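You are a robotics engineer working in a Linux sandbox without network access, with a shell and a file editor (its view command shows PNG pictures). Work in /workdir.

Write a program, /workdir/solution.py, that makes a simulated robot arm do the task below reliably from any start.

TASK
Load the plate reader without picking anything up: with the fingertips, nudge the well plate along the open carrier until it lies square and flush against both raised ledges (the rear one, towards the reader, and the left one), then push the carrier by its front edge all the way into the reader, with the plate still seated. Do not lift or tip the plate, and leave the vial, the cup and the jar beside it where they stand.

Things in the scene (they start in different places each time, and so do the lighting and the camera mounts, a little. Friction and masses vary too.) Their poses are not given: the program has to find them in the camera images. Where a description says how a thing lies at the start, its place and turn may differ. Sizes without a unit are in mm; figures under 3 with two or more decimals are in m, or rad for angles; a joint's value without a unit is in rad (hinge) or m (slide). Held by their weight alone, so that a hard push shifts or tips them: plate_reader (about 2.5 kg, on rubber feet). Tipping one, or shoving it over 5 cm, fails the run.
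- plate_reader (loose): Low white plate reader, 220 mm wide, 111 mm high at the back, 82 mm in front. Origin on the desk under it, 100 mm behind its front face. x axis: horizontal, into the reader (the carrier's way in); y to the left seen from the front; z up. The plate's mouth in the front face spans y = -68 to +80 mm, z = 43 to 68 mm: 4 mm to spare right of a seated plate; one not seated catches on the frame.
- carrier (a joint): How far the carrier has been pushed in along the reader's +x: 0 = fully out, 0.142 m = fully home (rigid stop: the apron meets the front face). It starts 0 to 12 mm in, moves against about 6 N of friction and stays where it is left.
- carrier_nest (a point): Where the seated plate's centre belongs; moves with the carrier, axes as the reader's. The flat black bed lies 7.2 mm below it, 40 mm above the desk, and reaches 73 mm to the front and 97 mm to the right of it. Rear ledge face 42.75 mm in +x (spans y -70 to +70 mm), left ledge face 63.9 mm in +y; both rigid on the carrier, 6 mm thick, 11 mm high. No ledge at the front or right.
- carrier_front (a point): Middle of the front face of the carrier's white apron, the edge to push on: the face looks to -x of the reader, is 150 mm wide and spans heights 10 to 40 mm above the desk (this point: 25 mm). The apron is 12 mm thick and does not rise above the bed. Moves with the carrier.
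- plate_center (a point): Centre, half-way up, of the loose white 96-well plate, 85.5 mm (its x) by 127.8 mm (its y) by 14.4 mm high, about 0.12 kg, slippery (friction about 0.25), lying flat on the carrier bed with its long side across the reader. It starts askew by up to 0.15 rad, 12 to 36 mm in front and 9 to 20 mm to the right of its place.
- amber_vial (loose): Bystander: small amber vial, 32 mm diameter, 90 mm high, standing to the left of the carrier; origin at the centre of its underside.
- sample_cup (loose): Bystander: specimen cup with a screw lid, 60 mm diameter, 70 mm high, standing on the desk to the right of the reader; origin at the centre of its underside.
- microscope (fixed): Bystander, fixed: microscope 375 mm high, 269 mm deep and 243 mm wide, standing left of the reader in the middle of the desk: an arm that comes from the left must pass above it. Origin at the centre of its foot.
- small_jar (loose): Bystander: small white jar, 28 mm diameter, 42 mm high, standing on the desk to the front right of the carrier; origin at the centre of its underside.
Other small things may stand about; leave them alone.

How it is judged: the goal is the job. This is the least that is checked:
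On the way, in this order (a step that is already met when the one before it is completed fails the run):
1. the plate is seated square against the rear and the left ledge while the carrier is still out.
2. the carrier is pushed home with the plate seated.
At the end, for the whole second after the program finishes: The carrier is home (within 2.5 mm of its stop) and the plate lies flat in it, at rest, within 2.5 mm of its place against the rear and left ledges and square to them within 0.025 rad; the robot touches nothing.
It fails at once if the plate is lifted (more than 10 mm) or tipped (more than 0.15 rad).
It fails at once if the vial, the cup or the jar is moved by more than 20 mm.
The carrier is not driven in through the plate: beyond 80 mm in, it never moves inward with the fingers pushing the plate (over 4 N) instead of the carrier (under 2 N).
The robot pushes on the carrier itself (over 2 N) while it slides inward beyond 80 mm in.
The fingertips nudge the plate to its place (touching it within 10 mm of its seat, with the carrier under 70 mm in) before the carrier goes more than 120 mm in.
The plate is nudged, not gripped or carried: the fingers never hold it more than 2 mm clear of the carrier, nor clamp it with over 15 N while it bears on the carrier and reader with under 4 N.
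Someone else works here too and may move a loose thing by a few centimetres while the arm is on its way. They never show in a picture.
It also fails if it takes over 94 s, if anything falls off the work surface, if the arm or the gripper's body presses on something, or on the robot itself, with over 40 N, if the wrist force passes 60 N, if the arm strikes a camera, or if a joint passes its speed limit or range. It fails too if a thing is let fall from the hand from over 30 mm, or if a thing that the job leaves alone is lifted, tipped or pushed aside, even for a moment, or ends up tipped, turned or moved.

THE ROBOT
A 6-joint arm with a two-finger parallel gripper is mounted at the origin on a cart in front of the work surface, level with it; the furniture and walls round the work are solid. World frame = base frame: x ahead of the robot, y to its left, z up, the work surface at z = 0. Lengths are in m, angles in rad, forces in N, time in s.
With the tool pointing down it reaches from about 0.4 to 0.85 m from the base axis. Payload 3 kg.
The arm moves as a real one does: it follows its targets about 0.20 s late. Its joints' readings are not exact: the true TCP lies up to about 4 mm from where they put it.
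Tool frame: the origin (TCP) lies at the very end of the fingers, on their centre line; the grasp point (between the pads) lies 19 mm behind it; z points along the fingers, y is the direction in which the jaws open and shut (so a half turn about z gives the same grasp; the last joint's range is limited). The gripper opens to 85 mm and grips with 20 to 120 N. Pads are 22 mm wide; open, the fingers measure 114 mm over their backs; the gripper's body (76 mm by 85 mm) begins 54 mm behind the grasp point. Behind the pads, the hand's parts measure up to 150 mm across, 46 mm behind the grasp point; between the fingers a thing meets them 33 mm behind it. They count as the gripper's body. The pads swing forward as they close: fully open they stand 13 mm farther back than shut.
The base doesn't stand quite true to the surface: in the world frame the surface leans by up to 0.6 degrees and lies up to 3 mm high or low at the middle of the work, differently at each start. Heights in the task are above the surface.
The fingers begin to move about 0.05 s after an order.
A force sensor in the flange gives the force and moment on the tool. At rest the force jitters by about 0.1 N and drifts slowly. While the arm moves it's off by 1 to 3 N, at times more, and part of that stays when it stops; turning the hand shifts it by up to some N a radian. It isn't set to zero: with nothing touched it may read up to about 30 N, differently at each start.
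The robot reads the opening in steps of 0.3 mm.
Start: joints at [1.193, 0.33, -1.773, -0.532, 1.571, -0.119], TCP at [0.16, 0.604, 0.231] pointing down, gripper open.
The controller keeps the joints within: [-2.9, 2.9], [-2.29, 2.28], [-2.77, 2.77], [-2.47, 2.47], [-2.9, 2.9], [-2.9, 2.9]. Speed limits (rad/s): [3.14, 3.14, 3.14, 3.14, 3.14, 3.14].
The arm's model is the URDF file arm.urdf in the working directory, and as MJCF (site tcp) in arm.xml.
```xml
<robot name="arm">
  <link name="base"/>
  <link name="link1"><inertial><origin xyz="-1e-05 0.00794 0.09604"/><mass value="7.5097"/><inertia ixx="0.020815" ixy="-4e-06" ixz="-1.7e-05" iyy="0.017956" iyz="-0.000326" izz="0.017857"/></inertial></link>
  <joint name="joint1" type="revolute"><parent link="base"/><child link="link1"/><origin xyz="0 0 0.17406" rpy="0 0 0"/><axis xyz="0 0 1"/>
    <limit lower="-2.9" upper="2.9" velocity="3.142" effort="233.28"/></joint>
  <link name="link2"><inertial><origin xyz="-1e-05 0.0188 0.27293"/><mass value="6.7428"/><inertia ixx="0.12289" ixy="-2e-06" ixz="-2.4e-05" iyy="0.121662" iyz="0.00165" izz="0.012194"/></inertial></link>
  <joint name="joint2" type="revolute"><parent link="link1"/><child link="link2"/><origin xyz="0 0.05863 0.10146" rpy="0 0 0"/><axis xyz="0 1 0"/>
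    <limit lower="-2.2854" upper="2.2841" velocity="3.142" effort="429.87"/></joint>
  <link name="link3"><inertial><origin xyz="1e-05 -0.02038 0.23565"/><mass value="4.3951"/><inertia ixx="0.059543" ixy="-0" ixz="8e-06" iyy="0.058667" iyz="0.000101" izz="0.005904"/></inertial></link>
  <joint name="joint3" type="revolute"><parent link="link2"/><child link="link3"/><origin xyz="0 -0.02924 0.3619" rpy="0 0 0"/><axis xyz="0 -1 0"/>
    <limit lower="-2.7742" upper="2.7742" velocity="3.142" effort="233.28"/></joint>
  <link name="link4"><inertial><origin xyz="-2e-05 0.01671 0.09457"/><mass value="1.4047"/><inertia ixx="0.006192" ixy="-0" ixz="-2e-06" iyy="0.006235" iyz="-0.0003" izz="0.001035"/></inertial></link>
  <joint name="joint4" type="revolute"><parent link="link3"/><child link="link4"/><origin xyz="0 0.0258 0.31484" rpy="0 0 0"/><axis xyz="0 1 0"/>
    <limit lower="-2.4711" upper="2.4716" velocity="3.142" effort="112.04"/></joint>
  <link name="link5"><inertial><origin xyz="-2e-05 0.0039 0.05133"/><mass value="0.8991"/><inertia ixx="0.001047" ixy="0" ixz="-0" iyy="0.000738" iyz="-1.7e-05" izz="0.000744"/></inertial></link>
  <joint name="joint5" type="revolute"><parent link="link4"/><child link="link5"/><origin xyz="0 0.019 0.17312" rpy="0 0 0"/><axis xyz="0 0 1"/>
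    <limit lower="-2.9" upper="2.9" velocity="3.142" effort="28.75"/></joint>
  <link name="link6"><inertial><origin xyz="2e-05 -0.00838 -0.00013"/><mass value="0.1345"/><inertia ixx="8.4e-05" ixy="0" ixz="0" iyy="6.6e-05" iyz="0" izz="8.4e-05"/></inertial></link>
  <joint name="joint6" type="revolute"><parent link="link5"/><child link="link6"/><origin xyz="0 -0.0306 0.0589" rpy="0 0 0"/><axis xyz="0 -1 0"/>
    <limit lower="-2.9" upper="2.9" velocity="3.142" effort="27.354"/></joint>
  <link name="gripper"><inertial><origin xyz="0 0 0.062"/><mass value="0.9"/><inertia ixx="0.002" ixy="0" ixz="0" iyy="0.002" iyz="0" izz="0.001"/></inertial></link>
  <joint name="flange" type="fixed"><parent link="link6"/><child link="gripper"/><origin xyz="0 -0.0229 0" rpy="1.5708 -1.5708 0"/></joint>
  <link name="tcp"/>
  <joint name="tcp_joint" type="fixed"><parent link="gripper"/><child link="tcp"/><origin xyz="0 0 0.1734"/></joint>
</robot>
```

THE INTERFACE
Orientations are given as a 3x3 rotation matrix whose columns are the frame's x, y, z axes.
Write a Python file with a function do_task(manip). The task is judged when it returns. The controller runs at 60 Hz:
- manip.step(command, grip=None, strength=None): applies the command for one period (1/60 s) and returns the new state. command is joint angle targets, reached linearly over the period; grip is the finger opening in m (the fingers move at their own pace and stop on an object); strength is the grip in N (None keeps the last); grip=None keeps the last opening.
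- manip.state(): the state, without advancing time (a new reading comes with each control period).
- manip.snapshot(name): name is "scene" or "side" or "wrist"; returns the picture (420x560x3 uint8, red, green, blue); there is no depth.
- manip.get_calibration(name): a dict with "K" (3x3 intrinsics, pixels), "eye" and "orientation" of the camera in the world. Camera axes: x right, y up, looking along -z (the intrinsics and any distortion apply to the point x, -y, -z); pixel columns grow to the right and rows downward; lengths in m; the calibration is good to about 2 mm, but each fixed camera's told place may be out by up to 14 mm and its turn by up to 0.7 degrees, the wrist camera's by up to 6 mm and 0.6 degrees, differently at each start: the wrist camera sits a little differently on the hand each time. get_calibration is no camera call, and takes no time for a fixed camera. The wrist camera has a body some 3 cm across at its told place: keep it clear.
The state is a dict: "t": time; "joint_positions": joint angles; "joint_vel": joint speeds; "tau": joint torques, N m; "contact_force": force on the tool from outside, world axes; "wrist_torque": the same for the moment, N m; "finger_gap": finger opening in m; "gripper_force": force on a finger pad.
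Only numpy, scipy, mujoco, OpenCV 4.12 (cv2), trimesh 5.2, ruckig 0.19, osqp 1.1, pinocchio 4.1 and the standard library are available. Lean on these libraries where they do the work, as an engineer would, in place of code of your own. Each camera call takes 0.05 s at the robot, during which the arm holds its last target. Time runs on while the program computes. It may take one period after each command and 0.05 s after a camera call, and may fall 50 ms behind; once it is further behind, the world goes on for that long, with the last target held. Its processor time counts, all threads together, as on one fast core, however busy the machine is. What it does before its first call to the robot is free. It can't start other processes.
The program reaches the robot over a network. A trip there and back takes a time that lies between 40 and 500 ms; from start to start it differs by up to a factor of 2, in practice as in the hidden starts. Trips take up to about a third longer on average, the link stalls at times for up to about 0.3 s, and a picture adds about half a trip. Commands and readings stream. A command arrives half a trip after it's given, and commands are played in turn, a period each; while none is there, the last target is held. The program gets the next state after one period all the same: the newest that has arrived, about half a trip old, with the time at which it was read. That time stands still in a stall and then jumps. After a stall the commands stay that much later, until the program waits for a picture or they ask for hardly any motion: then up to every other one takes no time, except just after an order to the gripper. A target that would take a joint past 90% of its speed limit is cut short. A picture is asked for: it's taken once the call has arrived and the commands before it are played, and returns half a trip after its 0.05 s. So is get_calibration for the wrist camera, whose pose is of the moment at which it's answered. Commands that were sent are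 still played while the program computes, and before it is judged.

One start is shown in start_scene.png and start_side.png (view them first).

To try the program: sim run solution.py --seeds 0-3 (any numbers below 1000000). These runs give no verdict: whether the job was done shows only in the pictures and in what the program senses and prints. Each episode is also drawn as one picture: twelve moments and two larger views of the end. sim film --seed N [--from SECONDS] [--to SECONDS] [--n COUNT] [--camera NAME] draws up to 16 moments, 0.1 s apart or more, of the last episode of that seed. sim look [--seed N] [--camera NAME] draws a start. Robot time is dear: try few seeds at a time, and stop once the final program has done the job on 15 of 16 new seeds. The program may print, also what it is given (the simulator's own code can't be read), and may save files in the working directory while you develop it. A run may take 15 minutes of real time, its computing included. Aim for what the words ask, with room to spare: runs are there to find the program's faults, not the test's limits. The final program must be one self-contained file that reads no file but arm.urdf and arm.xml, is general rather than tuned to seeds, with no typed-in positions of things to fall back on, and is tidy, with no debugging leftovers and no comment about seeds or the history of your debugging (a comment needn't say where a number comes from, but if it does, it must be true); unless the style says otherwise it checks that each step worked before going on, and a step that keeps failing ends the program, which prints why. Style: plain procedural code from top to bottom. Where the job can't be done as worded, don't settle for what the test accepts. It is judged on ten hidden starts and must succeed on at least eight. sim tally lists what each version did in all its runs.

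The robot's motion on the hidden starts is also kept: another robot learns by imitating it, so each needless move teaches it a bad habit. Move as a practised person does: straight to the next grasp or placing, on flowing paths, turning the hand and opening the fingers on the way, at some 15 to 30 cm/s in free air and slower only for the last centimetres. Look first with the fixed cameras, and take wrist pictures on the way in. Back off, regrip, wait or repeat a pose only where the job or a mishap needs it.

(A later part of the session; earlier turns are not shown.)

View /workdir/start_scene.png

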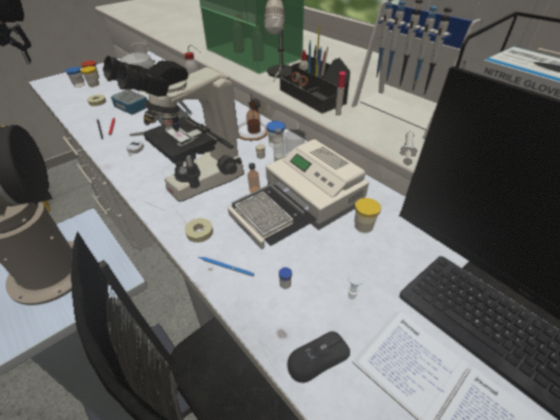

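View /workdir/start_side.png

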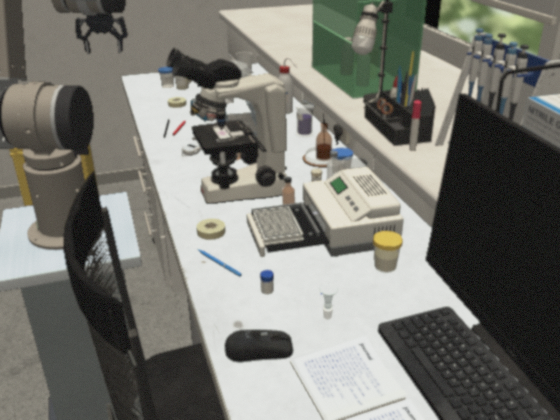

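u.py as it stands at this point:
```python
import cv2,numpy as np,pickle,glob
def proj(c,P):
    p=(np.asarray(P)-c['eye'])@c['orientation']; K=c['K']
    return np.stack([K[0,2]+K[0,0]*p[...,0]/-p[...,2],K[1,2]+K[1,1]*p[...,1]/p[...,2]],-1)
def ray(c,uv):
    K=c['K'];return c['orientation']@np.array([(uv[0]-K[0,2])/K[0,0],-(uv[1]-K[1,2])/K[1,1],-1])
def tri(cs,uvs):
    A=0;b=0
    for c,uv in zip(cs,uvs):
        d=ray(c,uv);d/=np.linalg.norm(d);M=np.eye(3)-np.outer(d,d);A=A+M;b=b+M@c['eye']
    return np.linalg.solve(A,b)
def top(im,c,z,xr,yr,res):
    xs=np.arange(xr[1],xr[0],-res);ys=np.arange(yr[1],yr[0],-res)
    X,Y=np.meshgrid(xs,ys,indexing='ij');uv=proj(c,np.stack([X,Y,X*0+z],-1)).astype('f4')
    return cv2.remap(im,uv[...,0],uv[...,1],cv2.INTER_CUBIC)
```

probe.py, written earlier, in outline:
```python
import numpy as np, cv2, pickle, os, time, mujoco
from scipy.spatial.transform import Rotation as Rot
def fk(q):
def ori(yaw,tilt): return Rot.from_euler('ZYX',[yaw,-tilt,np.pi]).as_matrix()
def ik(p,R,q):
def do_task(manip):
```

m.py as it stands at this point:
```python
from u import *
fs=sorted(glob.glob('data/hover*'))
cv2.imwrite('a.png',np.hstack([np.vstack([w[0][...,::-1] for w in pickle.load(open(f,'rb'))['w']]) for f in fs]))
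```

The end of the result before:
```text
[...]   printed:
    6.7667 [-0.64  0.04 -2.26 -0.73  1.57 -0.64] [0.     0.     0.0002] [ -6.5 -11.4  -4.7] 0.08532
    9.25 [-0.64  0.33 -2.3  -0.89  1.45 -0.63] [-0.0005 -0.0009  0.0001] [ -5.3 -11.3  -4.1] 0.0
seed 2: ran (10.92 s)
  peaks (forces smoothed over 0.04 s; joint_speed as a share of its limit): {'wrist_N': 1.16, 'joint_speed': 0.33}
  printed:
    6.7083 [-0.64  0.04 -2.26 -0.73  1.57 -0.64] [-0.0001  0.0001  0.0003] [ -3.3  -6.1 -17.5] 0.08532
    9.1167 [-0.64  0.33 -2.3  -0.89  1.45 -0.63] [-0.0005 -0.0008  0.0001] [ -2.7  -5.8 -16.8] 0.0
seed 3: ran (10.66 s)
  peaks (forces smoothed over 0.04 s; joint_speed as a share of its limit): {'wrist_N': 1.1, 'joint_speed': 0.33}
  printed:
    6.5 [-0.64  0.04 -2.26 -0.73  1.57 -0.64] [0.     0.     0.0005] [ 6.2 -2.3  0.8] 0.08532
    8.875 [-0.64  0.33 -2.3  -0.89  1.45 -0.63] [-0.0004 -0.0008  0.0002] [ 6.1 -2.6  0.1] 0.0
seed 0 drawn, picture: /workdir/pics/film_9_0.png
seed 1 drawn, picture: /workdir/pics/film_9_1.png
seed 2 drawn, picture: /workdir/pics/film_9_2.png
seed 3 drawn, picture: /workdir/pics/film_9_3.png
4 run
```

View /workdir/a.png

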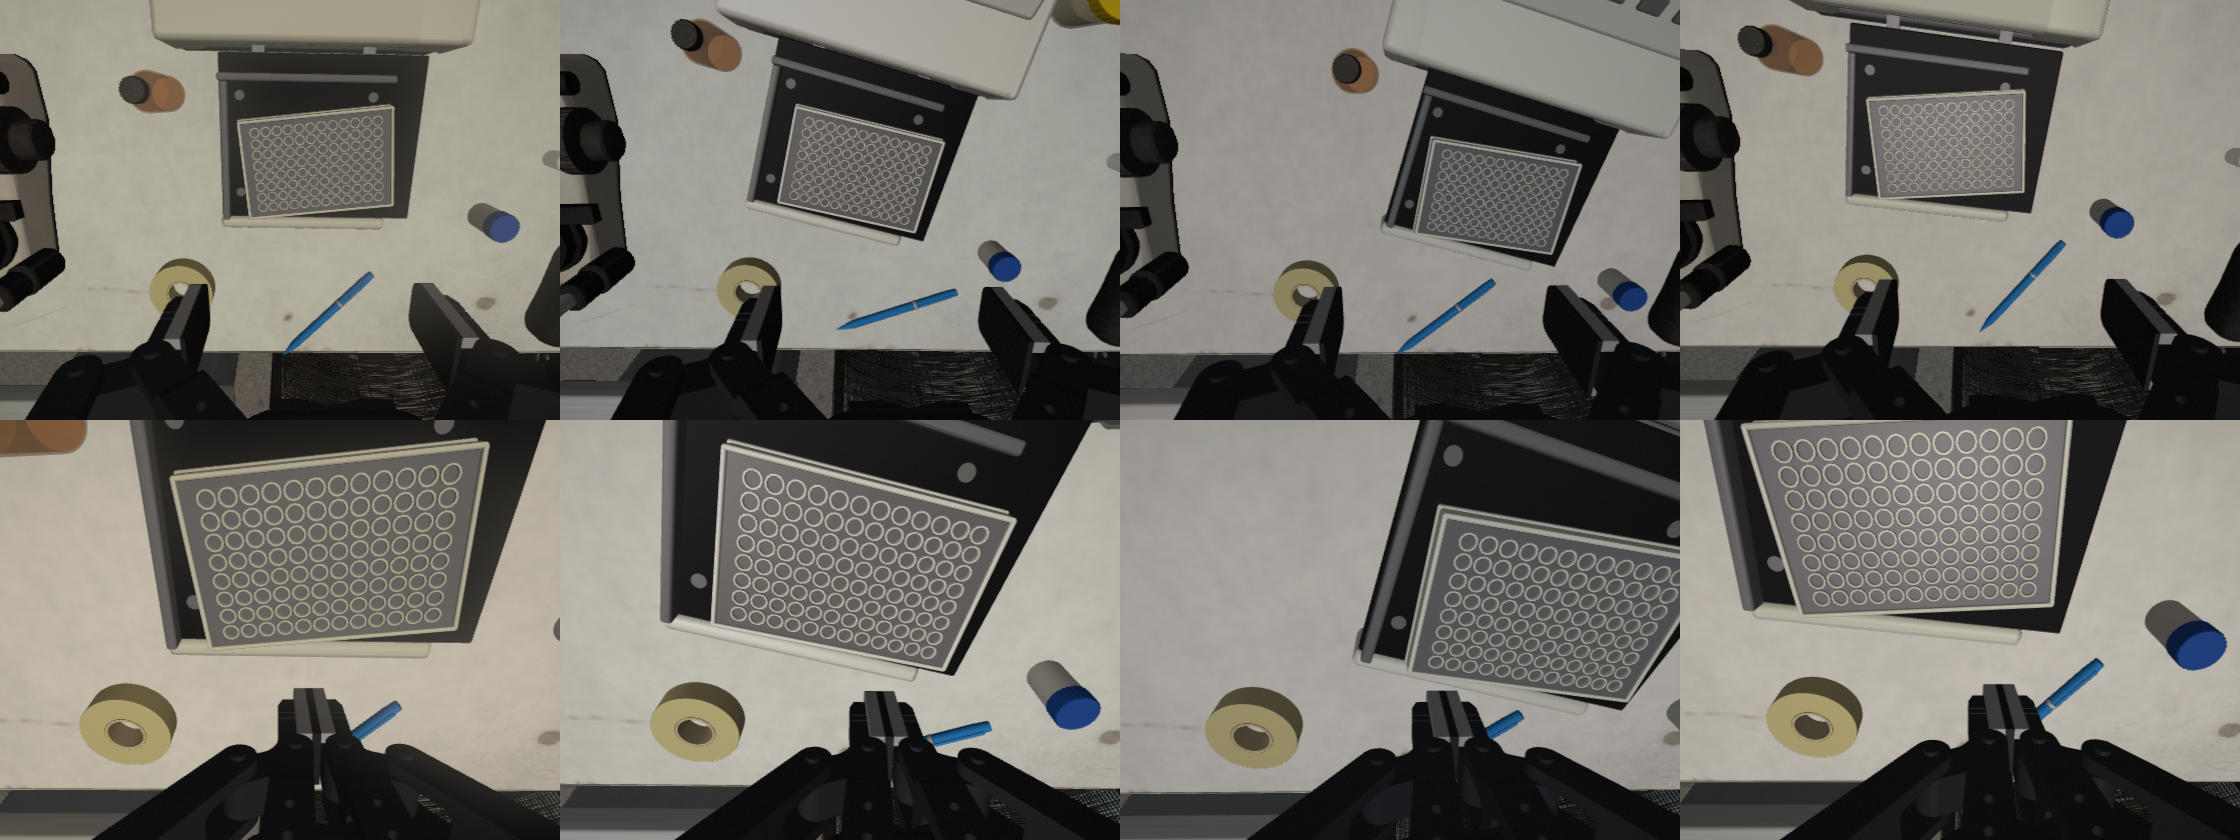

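```bash
cd /workdir; cat > m.py <<'E'
from u import *
from probe import fk
np.set_printoptions(precision=2,suppress=True,linewidth=150)
fs=sorted(glob.glob('data/hover*'))
o=[]
for f in fs:
    d=pickle.load(open(f,'rb'));w=d['w']
    o.append(np.hstack([cv2.resize(x[...,::-1],None,fx=5,fy=5,interpolation=cv2.INTER_CUBIC) for x in(w[0][0][265:365,140:230],w[0][0][265:365,400:500],w[1][0][250:350,270:370])]))
    for k in w:
        p,R=fk(k[2]['joint_positions']);c=k[1];print(1000*R.T@(c['eye']-p),(R.T@c['orientation'])[0]*1000)
cv2.imwrite('a.png',np.clip(np.vstack(o[:3])*1.5,0,255))
for q,s in d['log'][-100::4]: print('%.2f'%s['t'],(s['joint_positions']-d['log'][-1][0])*1000,(q-d['log'][-1][0])*1000,s['contact_force'])
print((w[1][2]['joint_positions']-d['log'][-1][0])*1000)
d=pickle.load(open(fs[3],'rb'));w=d['w']
cv2.imwrite('b.png',np.hstack([cv2.resize(w[0][0][0:240,130:430,::-1],None,fx=3.5,fy=3.5,interpolation=cv2.INTER_CUBIC),cv2.resize(pickle.load(open(fs[1],'rb'))['w'][1][0][0:280,80:480,::-1],None,fx=3,fy=3)]))
E
python m.py
```

View /workdir/a.png

View /workdir/b.png

```text
[  80.76  -17.27 -142.06] [  2.16 949.14 314.86]
[  81.    -17.69 -142.24] [  1.67 949.12 314.92]
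[  80.83  -17.14 -142.  ] [  0.87 949.15 314.84]
[  80.79  -17.18 -142.16] [  0.57 949.1  314.97]
[  80.78  -17.25 -142.08] [  2.14 949.15 314.81]
[  80.9   -17.45 -142.22] [  1.19 949.11 314.94]
[  80.79  -17.13 -141.83] [  0.82 949.08 315.02]
[  80.8   -17.17 -142.12] [  0.54 949.08 315.03]
6.01 [   1.4  -314.07   56.29  205.17  119.22  -10.46] [  -2.11 -282.73   40.98  162.74  119.21  -11.73] [ 5.55 -2.32  0.06]
6.08 [   0.01 -302.73   50.04  187.55  119.22  -10.46] [  -2.11 -282.73   40.98  162.74  119.21  -11.73] [ 6.09 -2.52 -0.15]
6.92 [  -2.1  -282.8    41.03  162.87  119.22  -11.42] [  -2.11 -282.72   40.98  162.73  119.21  -11.73] [ 6.39 -2.43  0.92]
6.99 [  -2.1  -282.77   41.02  162.84  119.22  -11.74] [  -2.1  -282.12   40.77  162.33  118.9   -11.73] [ 6.2  -2.59  0.98]
7.05 [  -2.1  -282.76   41.    162.81  119.22  -11.74] [  -2.06 -278.53   39.54  159.94  117.08  -11.69] [ 6.09 -2.22  1.22]
7.12 [  -2.11 -282.75   41.    162.79  119.22  -11.74] [  -1.96 -269.29   36.5   153.84  112.44  -11.56] [ 6.03 -2.25  1.08]
7.15 [  -2.11 -282.75   41.    162.78  119.22  -11.74] [  -1.8  -253.75   31.72  143.7   104.81  -11.29] [ 6.21 -2.38  1.  ]
7.18 [  -2.1  -282.74   41.    162.78  119.22  -11.74] [  -1.6  -233.79   26.17  130.88   95.3   -10.85] [ 6.21 -2.23  0.9 ]
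7.25 [  -2.11 -282.74   40.99  162.77  119.22  -11.74] [  -1.4  -212.04   20.83  117.2    85.28  -10.26] [ 6.32 -2.49  0.88]
7.32 [  -2.11 -282.74   40.99  162.75  119.22  -11.74] [  -1.2  -189.56   16.04  103.38   75.25   -9.53] [ 5.92 -2.29  0.82]
7.42 [  -2.11 -282.39   40.99  162.74  119.22  -11.74] [  -1.01 -166.41   11.83   89.48   65.23   -8.68] [ 5.92 -2.46  1.38]
7.51 [  -2.1  -278.72   39.81  159.74  119.22  -11.74] [  -0.82 -142.6     8.22   75.55   55.22   -7.7 ] [ 6.36 -2.72  0.64]
7.58 [  -2.1  -272.02   37.45  155.37  116.83  -11.74] [  -0.65 -118.18    5.23   61.63   45.24   -6.6 ] [ 6.47 -2.82  0.8 ]
7.63 [  -2.1  -263.09   34.68  149.62  111.44  -11.74] [ -0.48 -93.16   2.88  47.79  35.26  -5.37] [ 6.57 -2.28  0.77]
7.70 [  -2.1  -249.26   30.74  140.75  104.33  -11.74] [ -0.33 -67.6    1.19  34.08  25.32  -4.02] [ 6.13 -3.04  0.81]
7.77 [  -2.1  -232.14   26.25  129.97   95.92  -11.74] [ -0.19 -42.48   0.21  21.04  15.75  -2.6 ] [ 6.15 -2.95  0.52]
7.86 [  -2.11 -204.89   19.97  113.15   83.24  -11.74] [ -0.09 -21.23  -0.12  10.35   7.81  -1.33] [ 5.72 -3.33  0.71]
7.92 [  -2.11 -183.33   15.68  100.12   73.8   -11.74] [-0.03 -7.37 -0.1   3.56  2.7  -0.47] [ 5.83 -2.75  1.31]
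7.99 [  -2.1  -160.69   11.79   86.7    64.1   -11.74] [-0.01 -1.32 -0.02  0.63  0.48 -0.08] [ 5.24 -2.53  0.62]
8.05 [  -2.11 -140.15    8.81   74.78   55.51  -11.74] [-0.   -0.04 -0.    0.02  0.01 -0.  ] [ 6.46 -3.09  0.59]
8.12 [  -2.1  -115.97    5.92   61.09   45.63  -11.74] [0. 0. 0. 0. 0. 0.] [ 6.44 -3.4   0.89]
8.17 [ -2.1  -97.48   4.15  50.88  38.24 -11.74] [0. 0. 0. 0. 0. 0.] [ 6.21 -3.07 -0.03]
8.23 [ -2.11 -73.07   2.33  37.75  28.66  -9.64] [0. 0. 0. 0. 0. 0.] [ 5.87 -2.31  0.35]
8.29 [ -2.11 -53.2    1.22  27.35  21.01  -8.77] [0. 0. 0. 0. 0. 0.] [ 5.89 -2.43  0.54]
8.38 [ -2.11 -28.31   0.28  14.61  11.42  -5.98] [0. 0. 0. 0. 0. 0.] [ 5.91 -3.15  0.5 ]
[-2.1  -0.38  0.01  0.1   0.18 -0.55]
[ WARN:0@1.411] global loadsave.cpp:1063 imwrite_ Unsupported depth image for selected encoder is fallbacked to CV_8U.
```

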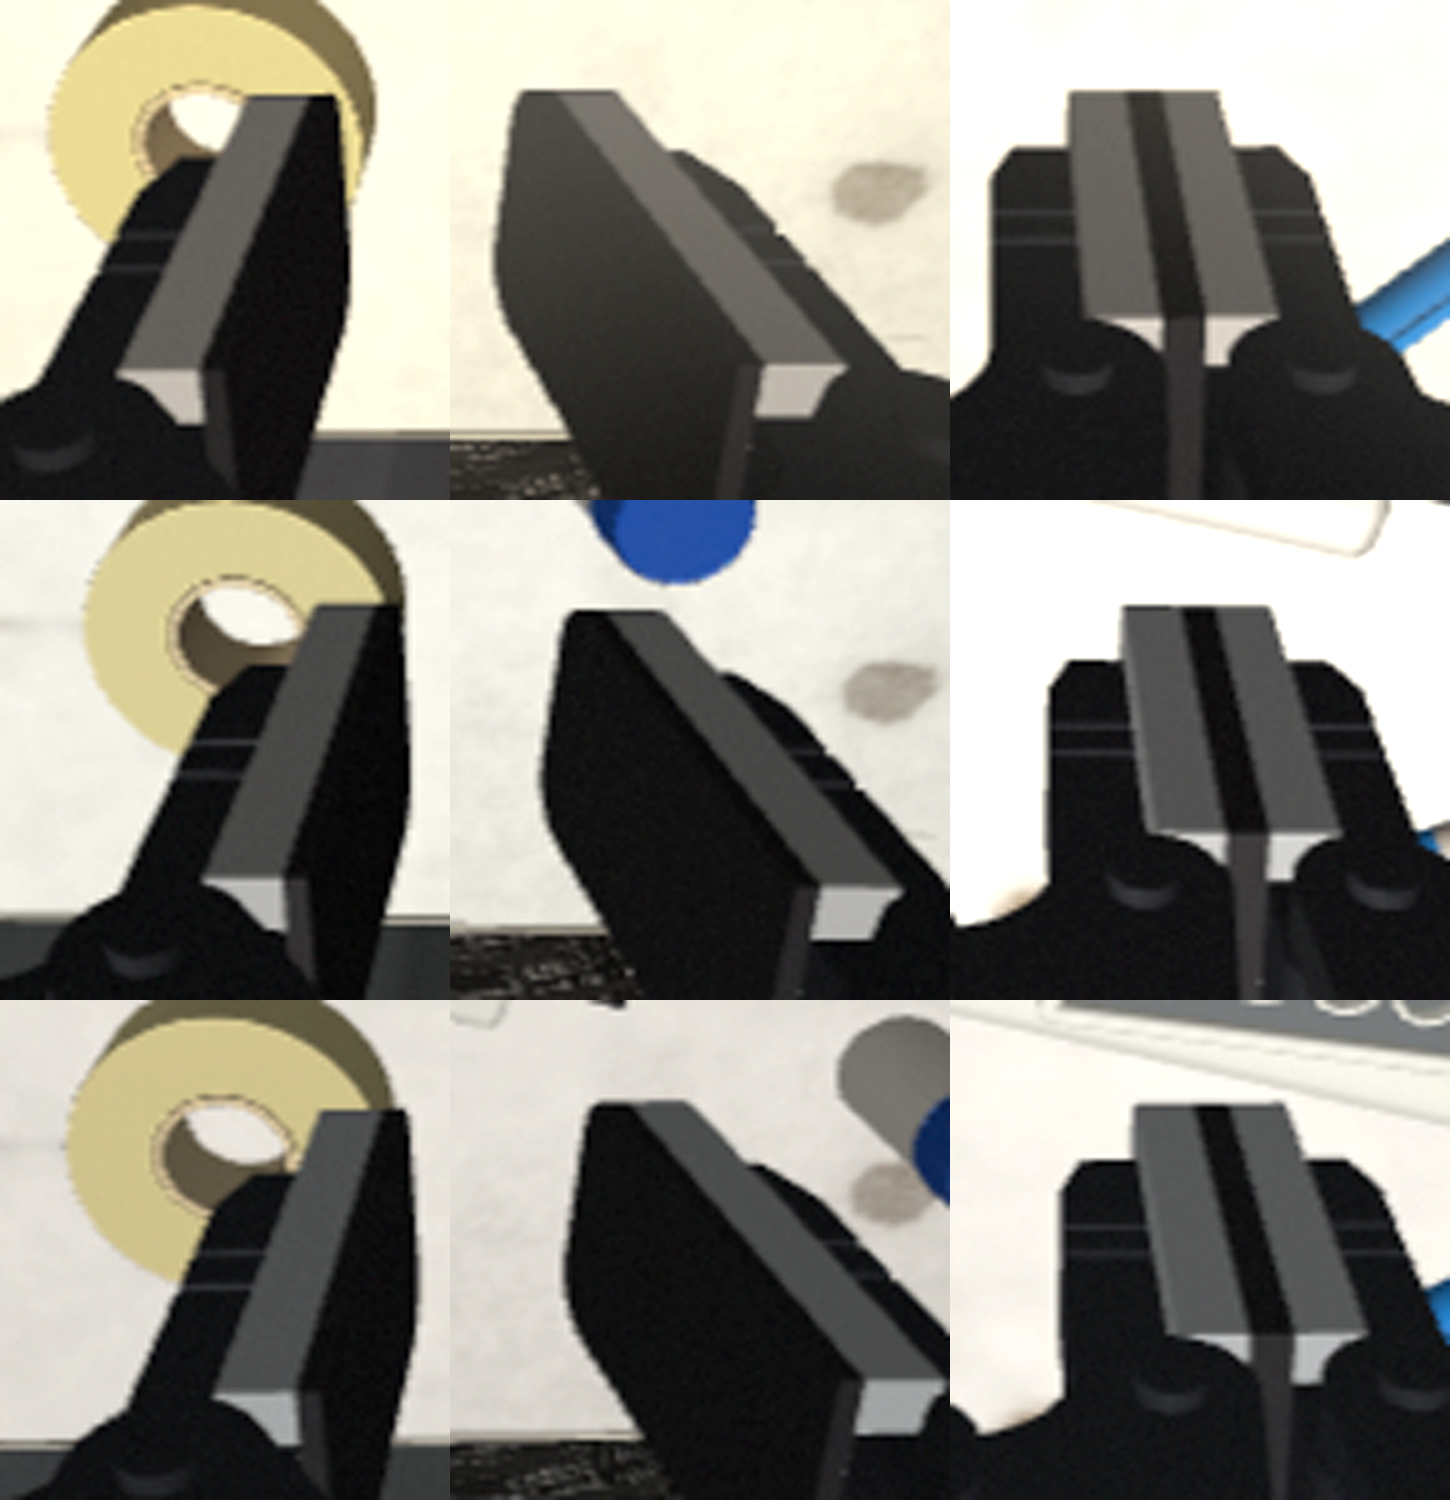

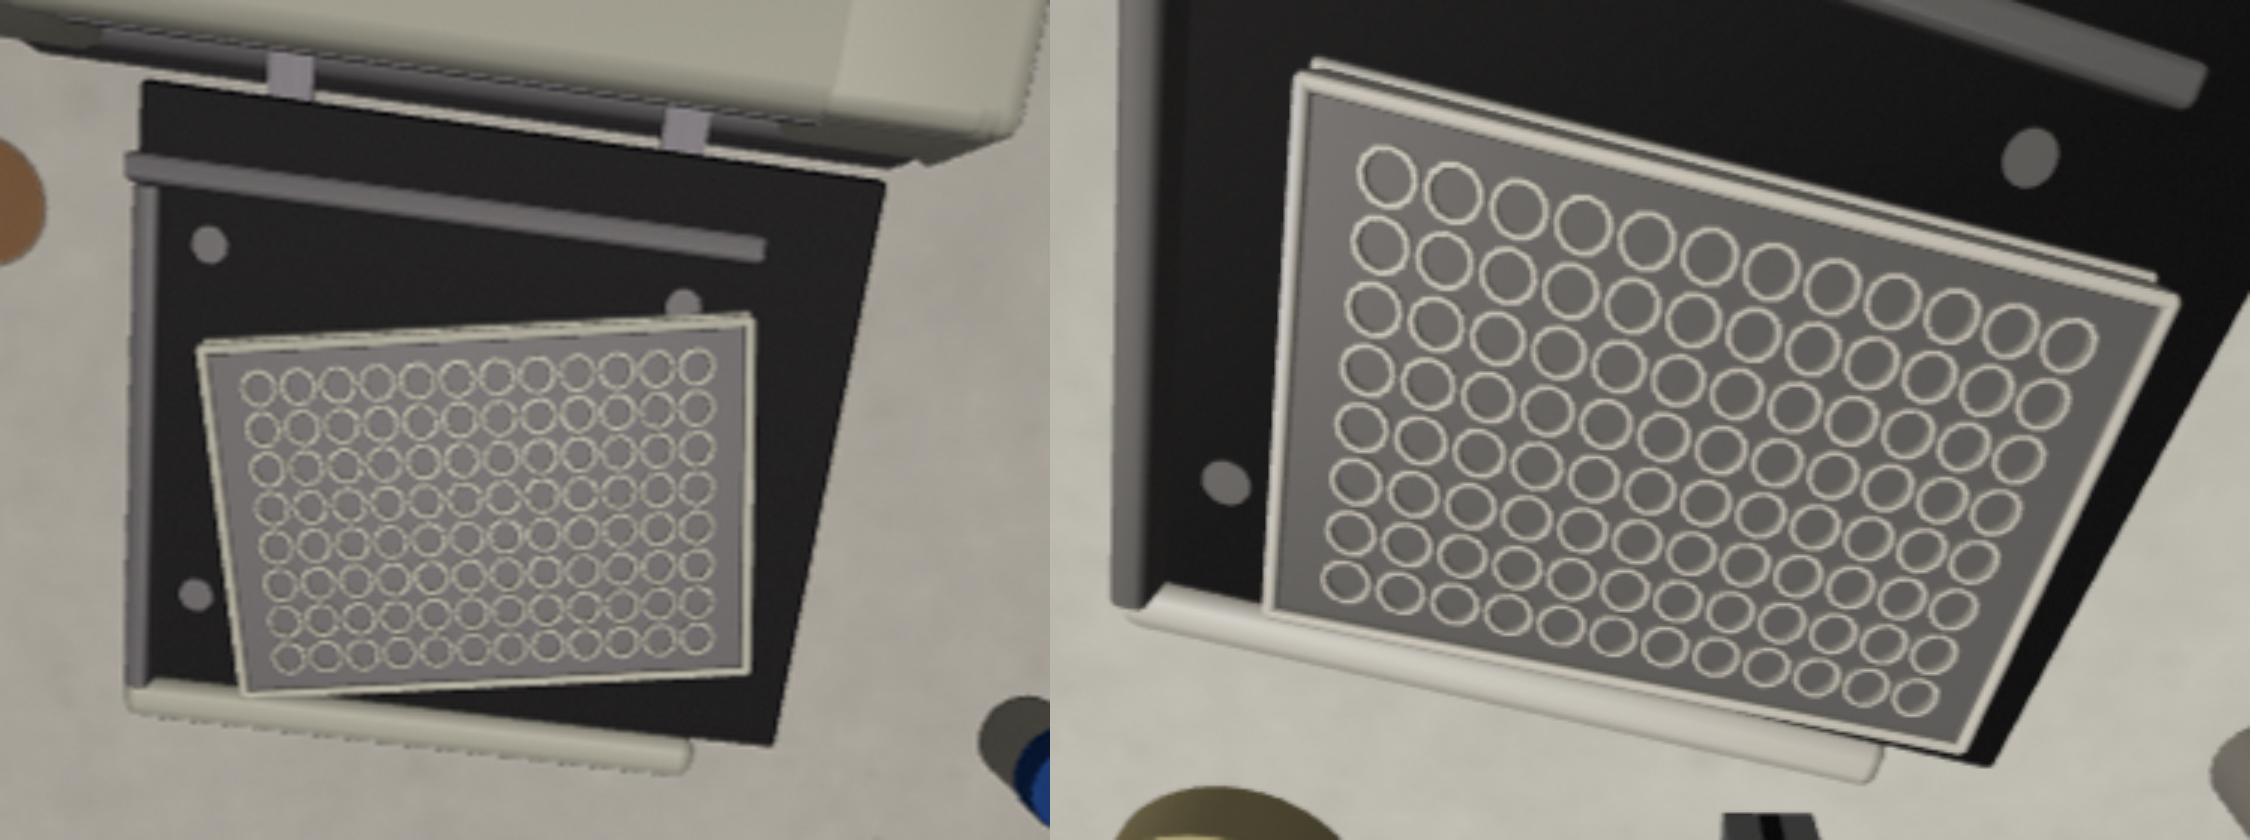

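```bash
cd /workdir; cat > v0.py <<'E'
from u import *
from probe import fk
from scipy.spatial.transform import Rotation as Rot
from scipy.optimize import least_squares
np.set_printoptions(precision=2,suppress=True,linewidth=150)
def frame(v):
    T=np.eye(4);T[:3,3]=v[:3];T[:3,:3]=Rot.from_euler('ZYX',v[3:6]).as_matrix();return T
def place(T,P): return P@T[:3,:3].T+T[:3,3]
def rect(im,c,T,z,hx,hy,res):
    xs=np.arange(-round(hx/res),round(hx/res)+1)[::-1]*res;ys=np.arange(-round(hy/res),round(hy/res)+1)[::-1]*res
    X,Y=np.meshgrid(xs,ys,indexing='ij');P=np.stack([X,Y,X*0+z],-1);uv=proj(c,place(T,P)).astype('f4')
    return cv2.remap(im,uv[...,0],uv[...,1],cv2.INTER_CUBIC),P
W=np.array([[(i-3.5)*.009,(j-5.5)*.009,0] for i in range(8) for j in range(12)])
def fitplate(im,c):
    g=im.mean(2).astype('f4');best=(-1,)
    X,Y=np.meshgrid(np.arange(-48,49),np.arange(-69,70),indexing='ij')
    t=np.zeros(X.shape,'f4');t[(abs(X)<=43)&(abs(Y)<=64)]=1;t[(abs(X)<=41)&(abs(Y)<=62)]=.5
    for a in np.arange(-.5,.5,.02):
        T=frame([.46,-.25,.0544,a,0,0]);r,P=rect(g,c,T,0,.12,.15,.001);s=cv2.matchTemplate(r,t,cv2.TM_CCOEFF_NORMED);i,j=np.unravel_index(s.argmax(),s.shape)
        if s.max()>best[0]:best=(s.max(),np.r_[place(T,P[i+48,j+69]),a,0,0])
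    return best[1]
def wells(im,c,v):
    g=im.mean(2).astype('f4')
    rr=np.hypot(*np.mgrid[-18:19,-18:19])*.25;ring=np.exp(-((rr-3.6)/.5)**2).astype('f4')
    for it in range(4):
        T=frame(v);r,P=rect(g,c,T,0,.045,.065,.00025);s=cv2.matchTemplate(r,ring,cv2.TM_CCOEFF_NORMED);A=[];B=[]
        for w in W:
            i=int(round(180-w[0]/.00025))-18;j=int(round(260-w[1]/.00025))-18;k=14
            p=s[i-k:i+k+1,j-k:j+k+1];a,b=np.unravel_index(p.argmax(),p.shape)
            if p.max()>.6:A.append(w);B.append(proj(c,place(T,P[i-k+a+18,j-k+b+18])))
        A=np.array(A);B=np.array(B);o=least_squares(lambda v:(proj(c,place(frame(v),A))-B).ravel(),v,loss='soft_l1',f_scale=.5,x_scale=[.01]*3+[.1]*3);v=o.x
    print(len(A),v*1000,o.fun.std());return v
if __name__=='__main__':
  fs=sorted(glob.glob('data/hover*'));out=[]
  for f in fs:
    d=pickle.load(open(f,'rb'));v=fitplate(*d['w'][0][:2]);out.append([wells(*w[:2],v) for w in d['w']])
  pickle.dump(out,open('data/pl.pkl','wb'))
E
python v0.py
```

```text
96 [ 455.33 -246.18   56.43   98.39    6.64   -1.43] 1.560994453870998e-14
96 [ 456.33 -246.19   57.69   97.5     9.03    0.57] 2.6841999927387255e-14
96 [ 448.19 -230.45   53.81 -232.06   -5.95    2.51] 1.160311428702309e-14
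96 [ 448.21 -230.12   55.54 -231.22   -3.71   -1.56] 1.4788163279109504e-14
96 [ 426.04 -296.25   58.86 -164.72    1.75   10.51] 7.099256772539893e-15
67 [ 425.84 -297.15   57.92 -189.15   21.12   72.59] 3.1082721108292963
96 [ 469.84 -205.18   55.75   47.05  -12.66    3.6 ] 1.134240124311397e-14
96 [ 470.85 -206.08   55.66   45.67  -10.6     1.19] 2.3918600684584705e-14
```

```bash
cd /workdir; cat > m.py <<'E'
from v0 import *
fs=sorted(glob.glob('data/hover*'));pl=pickle.load(open('data/pl.pkl','rb'))
def edge(g,c,T,p0,p1,n,half,sign,N=30):
    P=np.linspace(p0,p1,N);s=np.arange(-half,half,.0001);Q=P[:,None]+s[None,:,None]*np.array(n);uv=proj(c,place(T,Q)).astype('f4')
    pr=cv2.remap(g,uv[...,0],uv[...,1],cv2.INTER_CUBIC);from scipy.ndimage import gaussian_filter1d as G
    gr=sign*G(pr,5,axis=1,order=1);return Q[np.arange(N),gr.argmax(1)]
res=[];tiles=[]
for f,vs,yaw in zip(fs,pl,[-.02,-.27,-.33,-.13]):
    d=pickle.load(open(f,'rb'));im,c,_=d['w'][0];g=im.mean(2).astype('f4');v=vs[0]
    T=frame(v)@frame([0,0,-.0144,yaw-v[3],0,0])
    for it in range(2):
        # right edge, seen as the last dark to bright step
        x0=0 if it else .02
        Q=edge(g,c,T,[x0-.0,-.088-.009*it,0],[x0+.05,-.088-.009*it,0],[0,-1,0],.012 if it==0 else .003,1) if it==0 else edge(g,c,T,[-.035,-.097,0],[.05,-.097,0],[0,-1,0],.004,1)
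        k=np.polyfit(Q[:,0],Q[:,1],1);T=T@frame([0,k[1]+.097,0,np.arctan(k[0]),0,0])
    r,P=rect(g,c,T,0,.1,.12,.00025);col=r[:,480+int(.089/.00025):480+int(.095/.00025)].mean(1)
    from scipy.ndimage import gaussian_filter1d as G
    gr=G(col,2,order=1);i=420+gr[420:].argmax();T=T@frame([P[i,0,0]+.073,0,0,0,0,0]);res.append(T)
    print('carrier',T[:3,3]*1000,np.arctan2(T[1,0],T[0,0]),'cam',place(np.linalg.inv(T),c['eye'])*1000,'plate',place(np.linalg.inv(T),v[:3])*1000)
    row=[]
    for z in (0,.011):
        r,P=rect(im,c,T,z,.1,.13,.00025);r=np.clip(r[...,::-1]*1.5,0,255).astype('u1').copy()
        for x in (42.75,48.75,-73,-85,69): r[int(400-x*4),::6]=(0,0,255)
        for y in (63.9,69.9,-70,-97,-75,75,110,-110): r[::6,int(520-y*4)]=(0,0,255)
        row.append(r)
    tiles.append(np.hstack(row))
pickle.dump(res,open('data/car.pkl','wb'))
cv2.imwrite('a.png',np.vstack([tiles[0],tiles[3]]));cv2.imwrite('b.png',np.vstack(tiles[1:3]))
E
python m.py
```

View /workdir/a.png

```text
carrier [ 478.47 -234.81   41.85] -0.016087333940822356 cam [ 30.02  21.88 300.7 ] plate [-23.05 -11.77  14.4 ]
carrier [ 475.44 -218.54   39.6 ] -0.2642213832585863 cam [ 34.42  15.51 302.48] plate [-23.11 -18.57  14.4 ]
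carrier [ 452.27 -288.83   44.54] -0.27720094415598057 cam [ 34.59  92.2  296.93] plate [-23.24 -14.17  14.4 ]
carrier [ 492.37 -192.28   41.68] -0.12345262843374412 cam [ 24.39 -16.47 300.47] plate [-20.6  -15.49  14.4 ]
```

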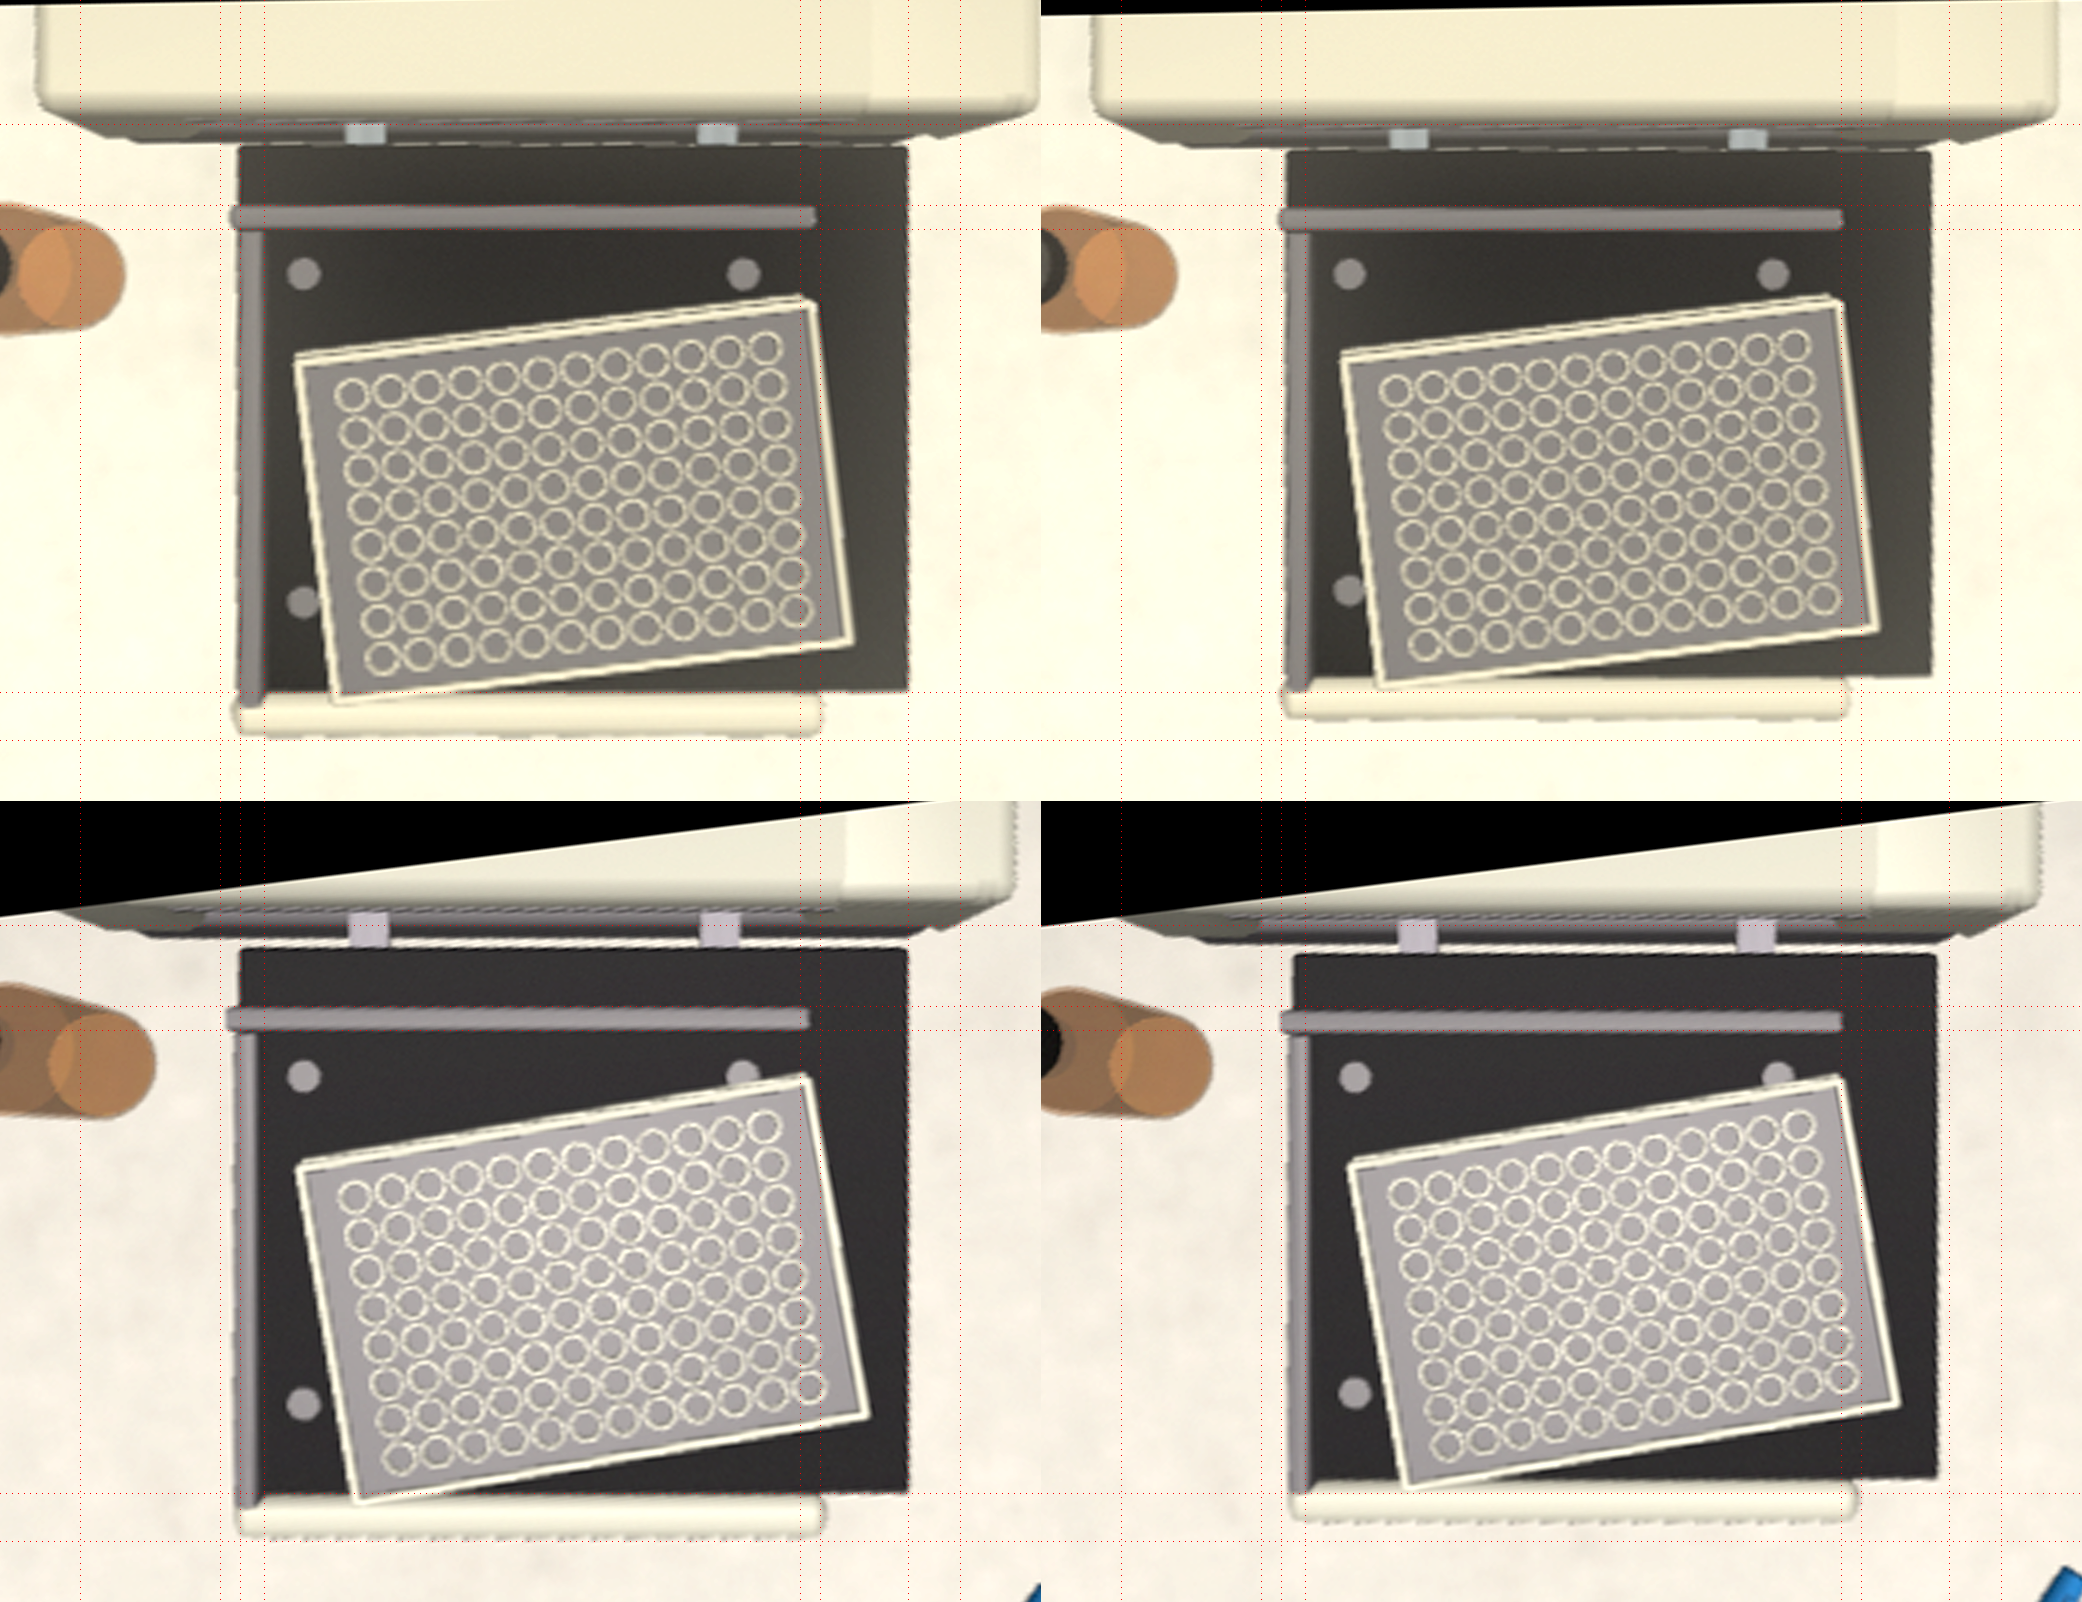

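```bash
cd /workdir; cat > m.py <<'E'
from v0 import *
fs=sorted(glob.glob('data/hover*'));car=pickle.load(open('data/car.pkl','rb'))
d=pickle.load(open(fs[0],'rb'));im,c,s=d['w'][0];p,R=fk(s['joint_positions'])
eye=R.T@(c['eye']-p);O=R.T@c['orientation']
px=lambda o,u,v:(o[0]+(u+.5)/5-.5,o[1]+(v+.5)/5-.5)
L,Rr,C=(140,265),(400,265),(270,250)
obs=[(px(L,246,97),-1,1,2,0),(px(L,308,97),-1,1,1,0),(px(L,336,96),-1,1,0,0),(px(L,118,368),-1,1,2,1),(px(L,200,369),-1,1,1,1),
(px(Rr,165,91),1,1,2,0),(px(Rr,105,91),1,1,1,0),(px(Rr,70,91),1,1,0,0),(px(Rr,395,366),1,1,2,1),(px(Rr,312,364),1,1,1,1)]
for u,sg,k in((120,-1,2),(178,-1,1),(213,1,1),(268,1,2)):obs.append((px(C,u,91),sg,0,k,0))
for u,sg,k in((135,-1,2),(210,-1,1),(255,1,1),(328,1,2)):obs.append((px(C,u,317),sg,0,k,1))
def res(v):
    cc=dict(K=c['K'],eye=eye+v[:3]/1e3,orientation=Rot.from_rotvec(v[3:6]/1e3).as_matrix()@O)
    P=np.array([[11,sg*(op*42.66+[0,v[6],v[7]][k]),-op*v[8]-e*v[9]] for _,sg,op,k,e in obs])/1e3
    return np.r_[(proj(cc,P)-[o[0] for o in obs]).ravel(),v[3:6]/20]
o=least_squares(res,[0,0,0,0,0,0,1.5,6.7,13,37.5]);print(o.x,o.fun)
for f,T in zip(fs,car):
    d=pickle.load(open(f,'rb'));uv=[]
    for n in('scene','side'):
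        im,c=d[n];I=im.astype('f4');g=(I[...,1]-np.maximum(I[...,0],I[...,2]))>22;u0=proj(c,place(T,np.array([.12,.05,.055])))
        vv,uu=np.nonzero(g);m=np.hypot(uu-u0[0],vv-u0[1])<28;uv.append((uu[m].mean(),vv[m].mean()));print(m.sum(),I[vv[m],uu[m]].mean(0),end=' ')
    print(place(np.linalg.inv(T),tri([d['scene'][1],d['side'][1]],uv))*1000)
d=pickle.load(open(fs[1],'rb'))
cv2.imwrite('a.png',np.vstack([np.hstack([rect(*pickle.load(open(f,'rb'))[n],T,0,.2,.15,.001)[0][...,::-1] for f,T in zip(fs,car)]) for n in('scene','side')]))
E
python m.py
```

View /workdir/a.png

```text
[ 2.04  4.14  2.66  1.03  8.68  6.15  1.7   6.82 13.46 34.06] [ 0.6  -0.32  0.74 -0.37 -0.68 -0.18 -0.    0.39 -0.14  0.14 -0.19  0.02 -0.75  0.07  2.06  0.08 -0.4  -0.25 -0.1   0.2  -0.83  0.17 -0.91  0.13
 -0.24  0.1   0.28  0.06  0.11 -0.01 -0.32 -0.06  0.39 -0.09  0.36 -0.14  0.05  0.43  0.31]
172 [ 57.03 104.82  65.21] 136 [ 68.68 107.88  73.62] [153.61  50.93  37.78]
135 [ 61.94 108.13  73.92] 96 [ 64.47 101.78  72.49] [135.22  64.09  55.31]
170 [ 83.7  123.79  90.56] 129 [ 72.54 115.09  80.97] [128.85  39.73  57.33]
129 [53.16 95.65 62.28] 100 [ 63.35 100.2   70.58] [154.03  73.94  26.51]
```

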